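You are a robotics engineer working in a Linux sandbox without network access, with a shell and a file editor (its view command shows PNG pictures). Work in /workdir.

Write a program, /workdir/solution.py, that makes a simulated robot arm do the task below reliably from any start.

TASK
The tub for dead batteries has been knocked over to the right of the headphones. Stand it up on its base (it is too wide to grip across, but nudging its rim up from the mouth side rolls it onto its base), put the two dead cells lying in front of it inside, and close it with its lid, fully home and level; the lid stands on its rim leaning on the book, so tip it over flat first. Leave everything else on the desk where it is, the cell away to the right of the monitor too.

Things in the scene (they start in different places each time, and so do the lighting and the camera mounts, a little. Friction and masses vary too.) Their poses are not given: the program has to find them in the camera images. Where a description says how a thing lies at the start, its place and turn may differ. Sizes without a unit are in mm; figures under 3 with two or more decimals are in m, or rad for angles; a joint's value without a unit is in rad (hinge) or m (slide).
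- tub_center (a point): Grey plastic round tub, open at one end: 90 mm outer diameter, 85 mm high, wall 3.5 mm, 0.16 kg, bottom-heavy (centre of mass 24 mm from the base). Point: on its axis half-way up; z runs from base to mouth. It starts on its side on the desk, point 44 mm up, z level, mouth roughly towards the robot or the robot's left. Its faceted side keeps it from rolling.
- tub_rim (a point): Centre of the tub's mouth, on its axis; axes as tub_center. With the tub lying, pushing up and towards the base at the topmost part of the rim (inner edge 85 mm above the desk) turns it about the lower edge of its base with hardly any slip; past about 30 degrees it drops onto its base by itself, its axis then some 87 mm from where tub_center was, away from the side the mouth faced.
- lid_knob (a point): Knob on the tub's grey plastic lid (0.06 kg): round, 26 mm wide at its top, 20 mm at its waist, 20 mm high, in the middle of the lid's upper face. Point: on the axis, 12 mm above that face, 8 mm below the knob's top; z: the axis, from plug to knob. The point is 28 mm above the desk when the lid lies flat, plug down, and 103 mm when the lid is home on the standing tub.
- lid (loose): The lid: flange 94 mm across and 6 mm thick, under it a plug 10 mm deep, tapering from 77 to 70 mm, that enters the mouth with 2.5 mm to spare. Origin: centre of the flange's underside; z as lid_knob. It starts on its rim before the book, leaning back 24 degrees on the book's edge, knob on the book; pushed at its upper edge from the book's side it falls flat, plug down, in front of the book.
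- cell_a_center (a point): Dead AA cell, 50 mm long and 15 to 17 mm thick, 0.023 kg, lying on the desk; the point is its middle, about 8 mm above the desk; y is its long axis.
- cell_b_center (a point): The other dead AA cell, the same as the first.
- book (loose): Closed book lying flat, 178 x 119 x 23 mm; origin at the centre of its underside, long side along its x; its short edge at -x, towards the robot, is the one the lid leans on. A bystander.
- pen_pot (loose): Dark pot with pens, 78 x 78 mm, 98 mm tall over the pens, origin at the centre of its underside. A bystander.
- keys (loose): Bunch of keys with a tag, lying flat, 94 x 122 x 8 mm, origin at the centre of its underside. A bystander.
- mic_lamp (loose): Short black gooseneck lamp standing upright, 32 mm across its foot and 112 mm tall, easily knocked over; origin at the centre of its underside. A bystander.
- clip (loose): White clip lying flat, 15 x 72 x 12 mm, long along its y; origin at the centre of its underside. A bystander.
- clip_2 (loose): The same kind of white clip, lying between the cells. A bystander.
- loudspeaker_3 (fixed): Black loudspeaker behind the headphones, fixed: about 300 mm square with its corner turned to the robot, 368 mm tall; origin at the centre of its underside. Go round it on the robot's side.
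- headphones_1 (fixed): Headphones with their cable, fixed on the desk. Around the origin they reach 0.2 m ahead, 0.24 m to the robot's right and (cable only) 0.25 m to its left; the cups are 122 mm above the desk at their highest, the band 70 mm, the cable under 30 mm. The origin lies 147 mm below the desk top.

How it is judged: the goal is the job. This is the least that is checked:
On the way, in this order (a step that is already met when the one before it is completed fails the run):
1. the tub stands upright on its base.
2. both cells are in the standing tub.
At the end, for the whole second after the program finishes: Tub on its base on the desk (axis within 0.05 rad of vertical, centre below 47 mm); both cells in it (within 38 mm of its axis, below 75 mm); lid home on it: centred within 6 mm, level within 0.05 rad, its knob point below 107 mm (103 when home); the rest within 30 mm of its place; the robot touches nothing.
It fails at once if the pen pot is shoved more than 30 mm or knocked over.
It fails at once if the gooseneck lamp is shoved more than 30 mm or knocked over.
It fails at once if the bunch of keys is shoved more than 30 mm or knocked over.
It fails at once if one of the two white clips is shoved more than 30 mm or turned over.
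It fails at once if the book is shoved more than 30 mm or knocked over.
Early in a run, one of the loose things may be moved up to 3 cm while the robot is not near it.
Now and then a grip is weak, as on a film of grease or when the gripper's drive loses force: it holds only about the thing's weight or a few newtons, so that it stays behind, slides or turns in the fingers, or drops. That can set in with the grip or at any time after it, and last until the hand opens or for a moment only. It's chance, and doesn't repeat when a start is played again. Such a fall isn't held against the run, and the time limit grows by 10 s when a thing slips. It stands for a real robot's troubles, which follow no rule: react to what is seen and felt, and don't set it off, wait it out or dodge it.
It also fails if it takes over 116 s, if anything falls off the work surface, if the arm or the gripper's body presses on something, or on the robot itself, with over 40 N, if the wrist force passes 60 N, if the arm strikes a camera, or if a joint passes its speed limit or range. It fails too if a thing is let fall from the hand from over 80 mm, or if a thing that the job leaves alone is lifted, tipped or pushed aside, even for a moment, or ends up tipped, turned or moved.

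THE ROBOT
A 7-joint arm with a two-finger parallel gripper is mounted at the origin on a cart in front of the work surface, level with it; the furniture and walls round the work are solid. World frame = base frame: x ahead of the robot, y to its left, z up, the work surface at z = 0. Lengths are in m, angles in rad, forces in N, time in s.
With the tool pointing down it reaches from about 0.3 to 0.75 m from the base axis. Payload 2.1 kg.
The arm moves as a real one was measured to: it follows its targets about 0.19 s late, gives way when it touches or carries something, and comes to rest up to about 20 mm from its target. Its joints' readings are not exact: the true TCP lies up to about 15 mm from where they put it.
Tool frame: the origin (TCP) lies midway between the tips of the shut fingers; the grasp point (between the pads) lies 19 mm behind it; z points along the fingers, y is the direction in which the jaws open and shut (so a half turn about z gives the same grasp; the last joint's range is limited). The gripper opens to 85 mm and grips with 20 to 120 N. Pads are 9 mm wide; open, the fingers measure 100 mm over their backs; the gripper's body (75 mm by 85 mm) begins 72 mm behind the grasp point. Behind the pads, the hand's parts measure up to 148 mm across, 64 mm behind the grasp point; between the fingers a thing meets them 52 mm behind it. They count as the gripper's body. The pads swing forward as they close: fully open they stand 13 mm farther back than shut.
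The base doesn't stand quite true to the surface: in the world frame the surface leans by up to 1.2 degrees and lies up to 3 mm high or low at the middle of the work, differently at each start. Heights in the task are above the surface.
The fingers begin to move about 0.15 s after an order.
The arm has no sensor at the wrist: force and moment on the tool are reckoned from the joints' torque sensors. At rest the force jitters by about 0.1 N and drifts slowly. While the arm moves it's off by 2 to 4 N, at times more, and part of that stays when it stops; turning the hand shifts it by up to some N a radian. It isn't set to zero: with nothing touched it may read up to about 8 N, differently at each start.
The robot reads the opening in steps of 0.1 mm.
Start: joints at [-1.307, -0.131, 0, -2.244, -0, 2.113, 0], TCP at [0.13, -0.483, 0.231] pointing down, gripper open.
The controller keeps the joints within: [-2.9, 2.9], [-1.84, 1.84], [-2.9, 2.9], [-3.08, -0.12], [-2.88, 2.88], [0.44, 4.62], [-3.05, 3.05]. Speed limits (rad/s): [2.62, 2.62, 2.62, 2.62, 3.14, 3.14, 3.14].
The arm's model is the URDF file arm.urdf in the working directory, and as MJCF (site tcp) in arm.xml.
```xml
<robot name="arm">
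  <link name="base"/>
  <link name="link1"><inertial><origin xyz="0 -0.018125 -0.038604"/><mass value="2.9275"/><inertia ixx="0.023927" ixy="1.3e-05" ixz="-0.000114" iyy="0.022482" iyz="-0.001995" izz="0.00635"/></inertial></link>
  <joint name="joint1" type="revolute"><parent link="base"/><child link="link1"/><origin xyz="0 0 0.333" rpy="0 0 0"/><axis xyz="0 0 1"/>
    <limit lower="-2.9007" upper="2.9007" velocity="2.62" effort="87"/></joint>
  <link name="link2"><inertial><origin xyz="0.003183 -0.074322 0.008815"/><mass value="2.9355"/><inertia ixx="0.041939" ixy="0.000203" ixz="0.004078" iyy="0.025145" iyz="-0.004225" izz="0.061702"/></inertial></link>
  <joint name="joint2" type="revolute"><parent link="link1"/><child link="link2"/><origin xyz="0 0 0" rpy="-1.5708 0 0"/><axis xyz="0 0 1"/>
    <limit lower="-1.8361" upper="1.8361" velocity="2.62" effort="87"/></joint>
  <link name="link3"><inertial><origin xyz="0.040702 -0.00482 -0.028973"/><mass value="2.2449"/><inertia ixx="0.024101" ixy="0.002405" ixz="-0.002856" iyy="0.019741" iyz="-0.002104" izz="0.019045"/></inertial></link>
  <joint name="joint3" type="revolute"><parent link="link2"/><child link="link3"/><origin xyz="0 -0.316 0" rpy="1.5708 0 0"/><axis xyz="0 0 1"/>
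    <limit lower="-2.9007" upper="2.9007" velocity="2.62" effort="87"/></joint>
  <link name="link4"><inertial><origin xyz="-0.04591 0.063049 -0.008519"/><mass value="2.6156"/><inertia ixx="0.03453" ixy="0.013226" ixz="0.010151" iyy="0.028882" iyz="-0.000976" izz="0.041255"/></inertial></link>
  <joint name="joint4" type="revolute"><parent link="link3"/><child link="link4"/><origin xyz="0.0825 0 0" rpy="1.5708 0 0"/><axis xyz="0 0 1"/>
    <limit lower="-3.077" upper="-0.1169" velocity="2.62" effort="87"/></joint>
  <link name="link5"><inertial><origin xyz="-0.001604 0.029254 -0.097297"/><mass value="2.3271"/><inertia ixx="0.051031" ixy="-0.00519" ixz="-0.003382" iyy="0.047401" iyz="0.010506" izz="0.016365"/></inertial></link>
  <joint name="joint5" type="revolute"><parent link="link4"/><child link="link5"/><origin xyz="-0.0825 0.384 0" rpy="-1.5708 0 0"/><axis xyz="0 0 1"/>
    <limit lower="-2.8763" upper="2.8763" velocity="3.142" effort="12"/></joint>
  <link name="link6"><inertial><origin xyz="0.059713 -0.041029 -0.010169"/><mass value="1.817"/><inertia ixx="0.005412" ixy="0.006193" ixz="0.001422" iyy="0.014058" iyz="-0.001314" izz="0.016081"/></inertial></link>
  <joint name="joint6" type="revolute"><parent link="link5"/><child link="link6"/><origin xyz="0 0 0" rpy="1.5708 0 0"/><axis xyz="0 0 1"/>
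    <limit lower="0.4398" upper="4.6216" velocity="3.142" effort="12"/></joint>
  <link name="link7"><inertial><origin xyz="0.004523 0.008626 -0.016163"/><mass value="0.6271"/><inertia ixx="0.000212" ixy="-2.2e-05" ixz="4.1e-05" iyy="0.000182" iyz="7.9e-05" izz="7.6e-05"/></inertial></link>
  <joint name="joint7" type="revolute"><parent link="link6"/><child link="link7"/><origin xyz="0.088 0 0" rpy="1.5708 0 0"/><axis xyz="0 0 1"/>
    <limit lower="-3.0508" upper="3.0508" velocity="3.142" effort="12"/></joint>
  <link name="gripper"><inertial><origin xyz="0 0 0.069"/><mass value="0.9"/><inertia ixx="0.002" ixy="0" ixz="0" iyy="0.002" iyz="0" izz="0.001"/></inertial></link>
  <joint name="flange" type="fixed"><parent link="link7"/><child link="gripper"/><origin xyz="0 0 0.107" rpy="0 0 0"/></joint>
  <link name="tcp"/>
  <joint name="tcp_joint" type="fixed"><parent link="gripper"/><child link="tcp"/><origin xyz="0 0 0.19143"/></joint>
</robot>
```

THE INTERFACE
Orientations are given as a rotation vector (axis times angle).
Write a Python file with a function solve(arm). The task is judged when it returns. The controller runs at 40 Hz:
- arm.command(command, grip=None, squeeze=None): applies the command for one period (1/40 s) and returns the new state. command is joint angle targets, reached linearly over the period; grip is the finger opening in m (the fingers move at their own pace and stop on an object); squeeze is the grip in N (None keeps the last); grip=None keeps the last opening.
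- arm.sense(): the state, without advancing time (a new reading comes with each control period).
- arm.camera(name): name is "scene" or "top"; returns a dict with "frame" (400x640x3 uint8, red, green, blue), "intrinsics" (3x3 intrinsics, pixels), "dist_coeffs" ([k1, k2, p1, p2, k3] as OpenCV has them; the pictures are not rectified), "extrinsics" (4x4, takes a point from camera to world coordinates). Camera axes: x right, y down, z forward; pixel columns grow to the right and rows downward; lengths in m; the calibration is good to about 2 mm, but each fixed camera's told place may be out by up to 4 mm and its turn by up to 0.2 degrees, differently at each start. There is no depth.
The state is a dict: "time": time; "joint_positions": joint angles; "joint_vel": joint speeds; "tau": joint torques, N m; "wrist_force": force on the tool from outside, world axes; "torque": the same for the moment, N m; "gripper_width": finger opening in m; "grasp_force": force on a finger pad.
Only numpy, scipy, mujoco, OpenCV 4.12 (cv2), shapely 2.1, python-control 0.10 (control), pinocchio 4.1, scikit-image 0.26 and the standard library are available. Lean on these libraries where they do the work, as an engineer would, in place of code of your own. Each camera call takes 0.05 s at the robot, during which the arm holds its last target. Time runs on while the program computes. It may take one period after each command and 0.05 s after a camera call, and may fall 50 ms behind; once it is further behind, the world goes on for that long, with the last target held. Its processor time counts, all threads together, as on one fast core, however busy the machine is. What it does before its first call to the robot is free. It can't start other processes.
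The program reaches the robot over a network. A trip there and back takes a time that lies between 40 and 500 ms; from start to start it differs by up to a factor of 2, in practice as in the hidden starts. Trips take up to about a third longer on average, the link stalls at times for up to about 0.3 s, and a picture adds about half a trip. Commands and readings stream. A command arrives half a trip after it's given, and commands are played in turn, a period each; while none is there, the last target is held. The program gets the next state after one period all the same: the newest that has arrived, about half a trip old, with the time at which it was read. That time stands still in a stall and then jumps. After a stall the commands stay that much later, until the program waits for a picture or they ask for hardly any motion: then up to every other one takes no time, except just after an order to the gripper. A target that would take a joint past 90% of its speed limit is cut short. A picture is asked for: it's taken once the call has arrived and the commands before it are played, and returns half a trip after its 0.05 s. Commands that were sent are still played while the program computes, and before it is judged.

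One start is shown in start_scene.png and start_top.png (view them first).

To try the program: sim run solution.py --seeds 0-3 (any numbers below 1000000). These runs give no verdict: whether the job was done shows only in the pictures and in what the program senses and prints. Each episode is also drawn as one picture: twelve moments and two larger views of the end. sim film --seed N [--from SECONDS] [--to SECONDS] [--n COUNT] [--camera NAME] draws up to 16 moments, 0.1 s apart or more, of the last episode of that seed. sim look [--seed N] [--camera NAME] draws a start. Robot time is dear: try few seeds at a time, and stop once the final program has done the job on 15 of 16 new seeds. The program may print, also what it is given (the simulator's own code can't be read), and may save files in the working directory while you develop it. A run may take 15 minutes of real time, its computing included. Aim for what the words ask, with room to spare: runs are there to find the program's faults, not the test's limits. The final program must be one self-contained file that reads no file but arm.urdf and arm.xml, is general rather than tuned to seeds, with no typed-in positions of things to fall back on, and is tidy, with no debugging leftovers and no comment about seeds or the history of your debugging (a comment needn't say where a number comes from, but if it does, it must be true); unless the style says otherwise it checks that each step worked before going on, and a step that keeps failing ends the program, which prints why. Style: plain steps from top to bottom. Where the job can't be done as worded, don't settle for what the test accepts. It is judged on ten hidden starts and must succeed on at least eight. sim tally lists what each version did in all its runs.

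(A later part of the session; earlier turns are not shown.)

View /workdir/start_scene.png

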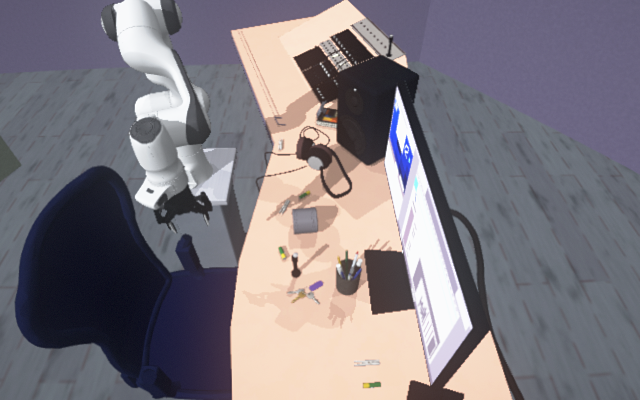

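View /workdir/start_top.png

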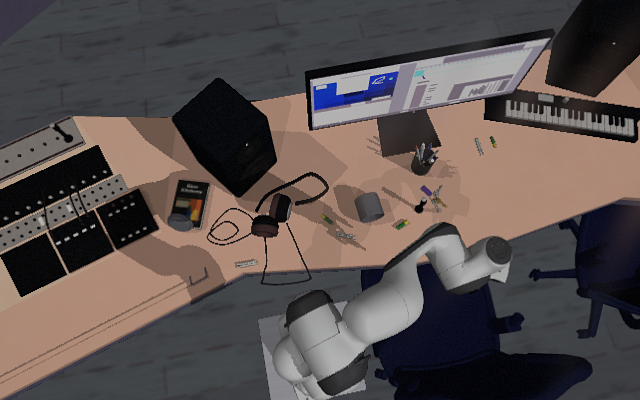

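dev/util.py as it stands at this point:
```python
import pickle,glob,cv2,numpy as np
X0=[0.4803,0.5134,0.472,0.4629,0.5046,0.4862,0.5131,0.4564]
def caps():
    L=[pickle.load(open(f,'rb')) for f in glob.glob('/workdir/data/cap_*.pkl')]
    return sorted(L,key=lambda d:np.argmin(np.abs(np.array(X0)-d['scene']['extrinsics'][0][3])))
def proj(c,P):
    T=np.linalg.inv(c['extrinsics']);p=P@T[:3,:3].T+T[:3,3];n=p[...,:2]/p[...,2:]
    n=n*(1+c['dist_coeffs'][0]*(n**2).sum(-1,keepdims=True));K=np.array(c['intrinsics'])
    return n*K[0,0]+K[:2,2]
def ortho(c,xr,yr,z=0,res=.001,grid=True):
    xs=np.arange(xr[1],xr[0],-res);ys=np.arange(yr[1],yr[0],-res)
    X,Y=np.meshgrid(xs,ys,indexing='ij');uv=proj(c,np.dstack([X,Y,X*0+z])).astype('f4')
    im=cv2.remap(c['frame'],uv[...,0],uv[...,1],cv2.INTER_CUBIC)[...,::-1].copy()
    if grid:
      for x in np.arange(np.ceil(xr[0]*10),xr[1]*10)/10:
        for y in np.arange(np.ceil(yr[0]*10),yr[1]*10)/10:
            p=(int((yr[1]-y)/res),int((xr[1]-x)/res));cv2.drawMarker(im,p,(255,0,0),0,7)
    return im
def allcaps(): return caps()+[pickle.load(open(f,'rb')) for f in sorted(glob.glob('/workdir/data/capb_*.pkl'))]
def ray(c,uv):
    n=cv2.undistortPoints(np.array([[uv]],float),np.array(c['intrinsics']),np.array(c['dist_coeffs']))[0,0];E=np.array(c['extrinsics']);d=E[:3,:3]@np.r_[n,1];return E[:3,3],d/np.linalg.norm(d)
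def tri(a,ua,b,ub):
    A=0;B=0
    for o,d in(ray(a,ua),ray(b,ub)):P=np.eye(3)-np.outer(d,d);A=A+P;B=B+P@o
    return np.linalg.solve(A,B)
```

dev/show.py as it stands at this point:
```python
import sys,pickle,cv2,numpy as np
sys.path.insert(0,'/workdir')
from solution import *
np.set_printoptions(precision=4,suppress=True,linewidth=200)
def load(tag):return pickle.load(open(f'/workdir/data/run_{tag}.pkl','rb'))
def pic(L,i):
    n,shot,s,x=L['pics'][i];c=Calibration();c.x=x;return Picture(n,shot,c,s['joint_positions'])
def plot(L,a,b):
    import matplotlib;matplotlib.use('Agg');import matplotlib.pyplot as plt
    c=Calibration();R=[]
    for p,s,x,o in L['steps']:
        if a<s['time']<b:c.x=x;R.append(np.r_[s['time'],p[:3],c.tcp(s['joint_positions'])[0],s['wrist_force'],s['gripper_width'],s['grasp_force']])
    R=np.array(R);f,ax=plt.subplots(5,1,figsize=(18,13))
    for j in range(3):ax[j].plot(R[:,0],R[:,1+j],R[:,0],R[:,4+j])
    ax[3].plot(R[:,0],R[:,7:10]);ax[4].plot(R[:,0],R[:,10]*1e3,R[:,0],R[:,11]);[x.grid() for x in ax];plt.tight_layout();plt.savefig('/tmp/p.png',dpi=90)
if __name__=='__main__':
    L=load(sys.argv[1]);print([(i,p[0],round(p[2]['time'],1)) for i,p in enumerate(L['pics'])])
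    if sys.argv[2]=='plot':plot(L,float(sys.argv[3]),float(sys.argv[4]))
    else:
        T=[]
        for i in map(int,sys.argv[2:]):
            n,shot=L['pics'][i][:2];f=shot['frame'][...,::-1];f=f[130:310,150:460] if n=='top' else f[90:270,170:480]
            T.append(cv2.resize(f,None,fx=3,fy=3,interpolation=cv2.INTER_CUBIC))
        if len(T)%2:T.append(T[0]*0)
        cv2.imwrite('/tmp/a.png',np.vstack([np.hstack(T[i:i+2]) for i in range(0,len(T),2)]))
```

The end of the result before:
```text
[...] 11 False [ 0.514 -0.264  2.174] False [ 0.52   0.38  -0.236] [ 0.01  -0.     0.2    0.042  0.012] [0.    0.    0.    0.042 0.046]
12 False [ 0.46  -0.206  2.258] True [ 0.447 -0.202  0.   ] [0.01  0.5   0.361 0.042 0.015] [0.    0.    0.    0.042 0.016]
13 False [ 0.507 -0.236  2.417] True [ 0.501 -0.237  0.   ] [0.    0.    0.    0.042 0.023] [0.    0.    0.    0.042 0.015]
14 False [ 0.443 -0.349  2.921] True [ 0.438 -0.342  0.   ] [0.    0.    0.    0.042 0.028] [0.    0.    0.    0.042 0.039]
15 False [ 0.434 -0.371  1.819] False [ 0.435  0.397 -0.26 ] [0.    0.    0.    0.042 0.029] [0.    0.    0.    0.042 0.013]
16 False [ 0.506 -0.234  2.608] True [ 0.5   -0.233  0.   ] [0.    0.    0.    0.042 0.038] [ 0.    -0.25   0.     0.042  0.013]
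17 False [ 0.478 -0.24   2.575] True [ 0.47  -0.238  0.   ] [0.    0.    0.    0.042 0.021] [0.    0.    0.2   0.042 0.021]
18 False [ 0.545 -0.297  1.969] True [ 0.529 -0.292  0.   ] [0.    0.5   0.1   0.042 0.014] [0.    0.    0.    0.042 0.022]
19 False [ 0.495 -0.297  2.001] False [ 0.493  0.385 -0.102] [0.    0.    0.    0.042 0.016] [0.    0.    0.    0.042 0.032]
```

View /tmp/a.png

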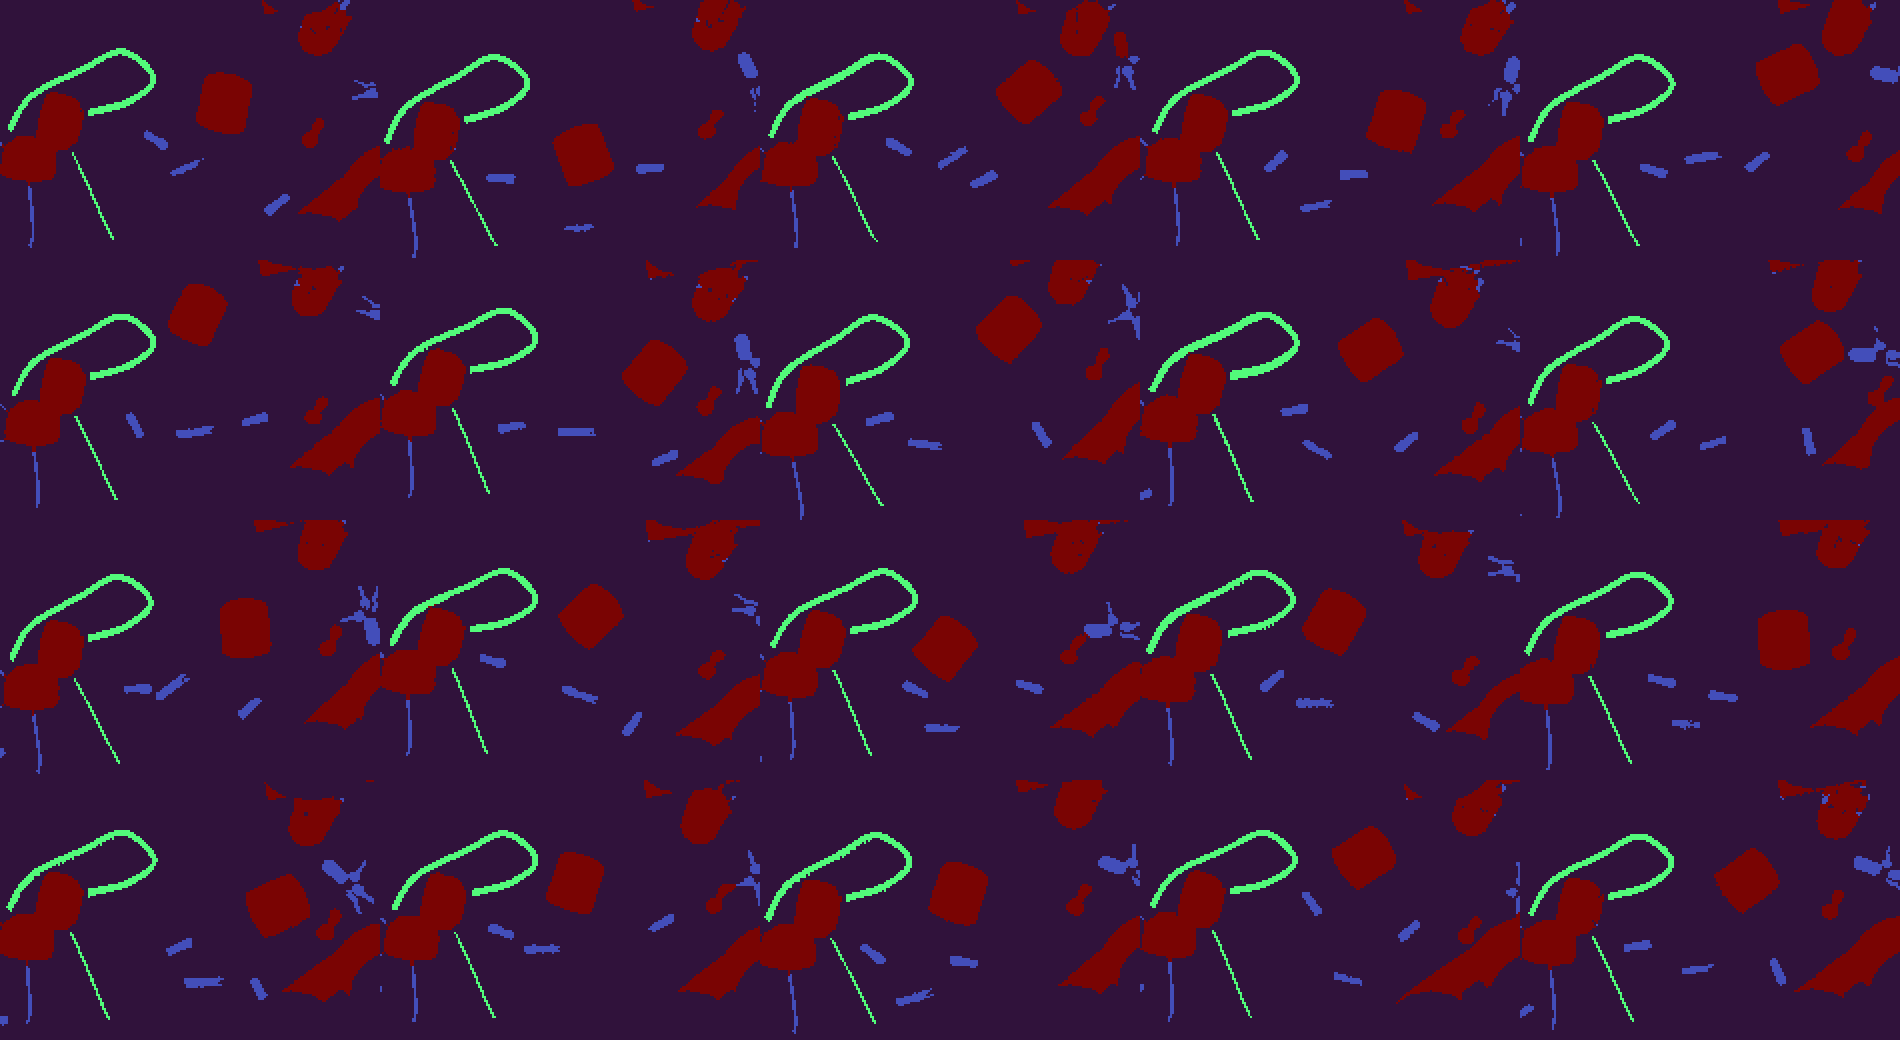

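```bash
cd /workdir/dev; cat > t8.py <<'E'
from util import allcaps
from show import *
import glob
def views():
    for i,d in enumerate(allcaps()):
        cal=Calibration();q=d['s']['joint_positions'];t,s=Picture('top',d['top'],cal,q),Picture('scene',d['scene'],cal,q);find_tub(t,s);yield i,t,s
    for f in sorted(glob.glob('/workdir/data/run_*.pkl')):
        L=load(f[18:-4]);I=[i for i,p in enumerate(L['pics']) if p[0]=='top']
        for i in I[1::2]:
            t,s=pic(L,i),pic(L,i+1);s.cal=t.cal;yield f[18:-4]+' %d'%i,t,s
if __name__=='__main__':
  for n,top,scene in views():
    spot=grey_spot(top,.03,lambda p:p[...,1]>.2);o=[]
    for body,place,yaws in[(LID_FLAT, np.r_[spot[:2], PLUG], [0]),(LID_LEANING, np.r_[spot[:2], LID_LEANING_Z], range(-40, 31, 10))]:
        score, pose = max((slide(top, body, np.r_[place, yaw], 11) for yaw in np.radians(yaws)),key=lambda fit: fit[0]);y0=pose[3]
        a,pose=fit_outline(top, body, pose, turning=len(yaws) > 1);s2,p2=slide(scene, body, pose, 5);b,p2=fit_outline(scene,body,p2)
        o+=['%.2f %3d | %.2f %3d'%(score,a,s2,b),pose[[0,1,3]].round(3),round(y0,2),'    ']
    print(str(n).ljust(11),*o)
E
python t8.py
```

```text
0           0.66  24 | 0.22   0 [0.512 0.381 0.   ] 0.0      0.86  28 | 0.55  24 [ 0.484  0.385 -0.275] -0.35     
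1           0.64  27 | 0.36   0 [0.494 0.371 0.   ] 0.0      0.87  31 | 0.52  24 [ 0.464  0.374 -0.245] -0.35     
2           0.69  34 | 0.25   0 [0.579 0.383 0.   ] 0.0      0.84  33 | 0.62  17 [ 0.546  0.385 -0.205] -0.35     
3           0.67  24 | 0.28   0 [0.535 0.355 0.   ] 0.0      0.87  30 | 0.61  24 [ 0.511  0.36  -0.296] -0.35     
4           0.68  33 | 0.27   0 [0.539 0.375 0.   ] 0.0      0.87  33 | 0.53   0 [ 0.508  0.379 -0.278] -0.35     
5           0.68  27 | 0.23   0 [0.559 0.365 0.   ] 0.0      0.86  40 | 0.45  20 [ 0.53   0.369 -0.326] -0.35     
6           0.69  24 | 0.32   0 [0.558 0.374 0.   ] 0.0      0.87  28 | 0.59  18 [ 0.53   0.377 -0.211] -0.35     
7           0.69  28 | 0.29   0 [0.527 0.384 0.   ] 0.0      0.84  32 | 0.49  24 [ 0.497  0.381 -0.066] -0.17     
8           0.64  33 | 0.32   0 [0.535 0.374 0.   ] 0.0      0.84  38 | 0.48  17 [ 0.505  0.38  -0.395] -0.52     
9           0.69  26 | 0.30   0 [0.508 0.385 0.   ] 0.0      0.87  42 | 0.63  28 [ 0.479  0.386 -0.223] -0.35     
10          0.71  31 | 0.31   0 [0.559 0.371 0.   ] 0.0      0.90  37 | 0.58  21 [ 0.53   0.369 -0.158] -0.17     
11          0.69  30 | 0.28   0 [0.55  0.377 0.   ] 0.0      0.85  36 | 0.53  20 [ 0.52   0.38  -0.236] -0.35     
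12          0.63  27 | 0.25   0 [0.49  0.391 0.   ] 0.0      0.82  36 | 0.40  20 [ 0.461  0.394 -0.353] -0.52     
13          0.64  21 | 0.27   0 [0.516 0.406 0.   ] 0.0      0.87  38 | 0.49  26 [ 0.488  0.408 -0.326] -0.35     
14          0.71  35 | 0.32   0 [0.538 0.377 0.   ] 0.0      0.87  35 | 0.73  25 [ 0.507  0.376 -0.092] -0.17     
15          0.65  27 | 0.27   0 [0.465 0.395 0.   ] 0.0      0.86  40 | 0.49  22 [ 0.435  0.397 -0.26 ] -0.35     
16          0.72  33 | 0.31   0 [0.538 0.359 0.   ] 0.0      0.86  26 | 0.63  23 [ 0.508  0.357 -0.145] -0.17     
17          0.66  22 | 0.37   0 [0.511 0.363 0.   ] 0.0      0.83  22 | 0.60  27 [ 0.483  0.361 -0.153] -0.35     
18          0.72  24 | 0.29   0 [0.558 0.368 0.   ] 0.0      0.86  31 | 0.71  23 [ 0.53   0.369 -0.145] -0.17     
19          0.61  16 | 0.30   0 [0.519 0.394 0.   ] 0.0      0.75  33 | 0.63  27 [ 0.493  0.385 -0.102] -0.35     
-0.0114 4   0.65  24 | 0.23   0 [0.512 0.377 0.   ] 0.0      0.88  31 | 0.55  25 [ 0.488  0.382 -0.319] -0.35     
-0.0114 9   0.65  25 | 0.24   0 [0.509 0.376 0.   ] 0.0      0.88  29 | 0.54  25 [ 0.485  0.381 -0.316] -0.35     
-0.0114 14  0.90  85 | 0.84  51 [0.41  0.397 0.   ] 0.0      0.80  19 | 0.53  18 [0.399 0.387 0.675] 0.52     
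-0.0114 18  0.89  85 | 0.83  52 [0.409 0.395 0.   ] 0.0      0.80  18 | 0.51  16 [0.398 0.385 0.59 ] 0.52     
-0.0310 4   0.71  35 | 0.28   0 [0.578 0.38  0.   ] 0.0      0.84  33 | 0.63  17 [ 0.546  0.382 -0.201] -0.35     
-0.0425 4   0.67  23 | 0.33   0 [0.534 0.355 0.   ] 0.0      0.84  31 | 0.63  24 [ 0.507  0.359 -0.237] -0.35     
-0.0425 9   0.68  24 | 0.32   0 [0.536 0.356 0.   ] 0.0      0.86  29 | 0.59  22 [ 0.512  0.361 -0.296] -0.35     
-0.0425 14  0.93  83 | 0.87  52 [0.438 0.388 0.   ] 0.0      0.81  18 | 0.56   6 [0.427 0.377 0.646] 0.52     
0.0113 4    0.68  33 | 0.28   0 [0.54  0.372 0.   ] 0.0      0.87  32 | 0.50   0 [ 0.509  0.375 -0.28 ] -0.35     
0.0175 4    0.66  30 | 0.35   0 [0.493 0.367 0.   ] 0.0      0.88  32 | 0.53  25 [ 0.463  0.37  -0.234] -0.35     
0.0175 9    0.65  27 | 0.33   0 [0.495 0.366 0.   ] 0.0      0.89  32 | 0.53  26 [ 0.464  0.369 -0.231] -0.35     
0.0175 14   0.91  85 | 0.86  51 [0.39  0.393 0.   ] 0.0      0.78  20 | 0.56   8 [0.382 0.384 0.727] 0.52     
0.0175 18   0.91  83 | 0.82  51 [0.39  0.388 0.   ] 0.0      0.78  17 | 0.55  11 [0.38  0.378 0.717] 0.52
```

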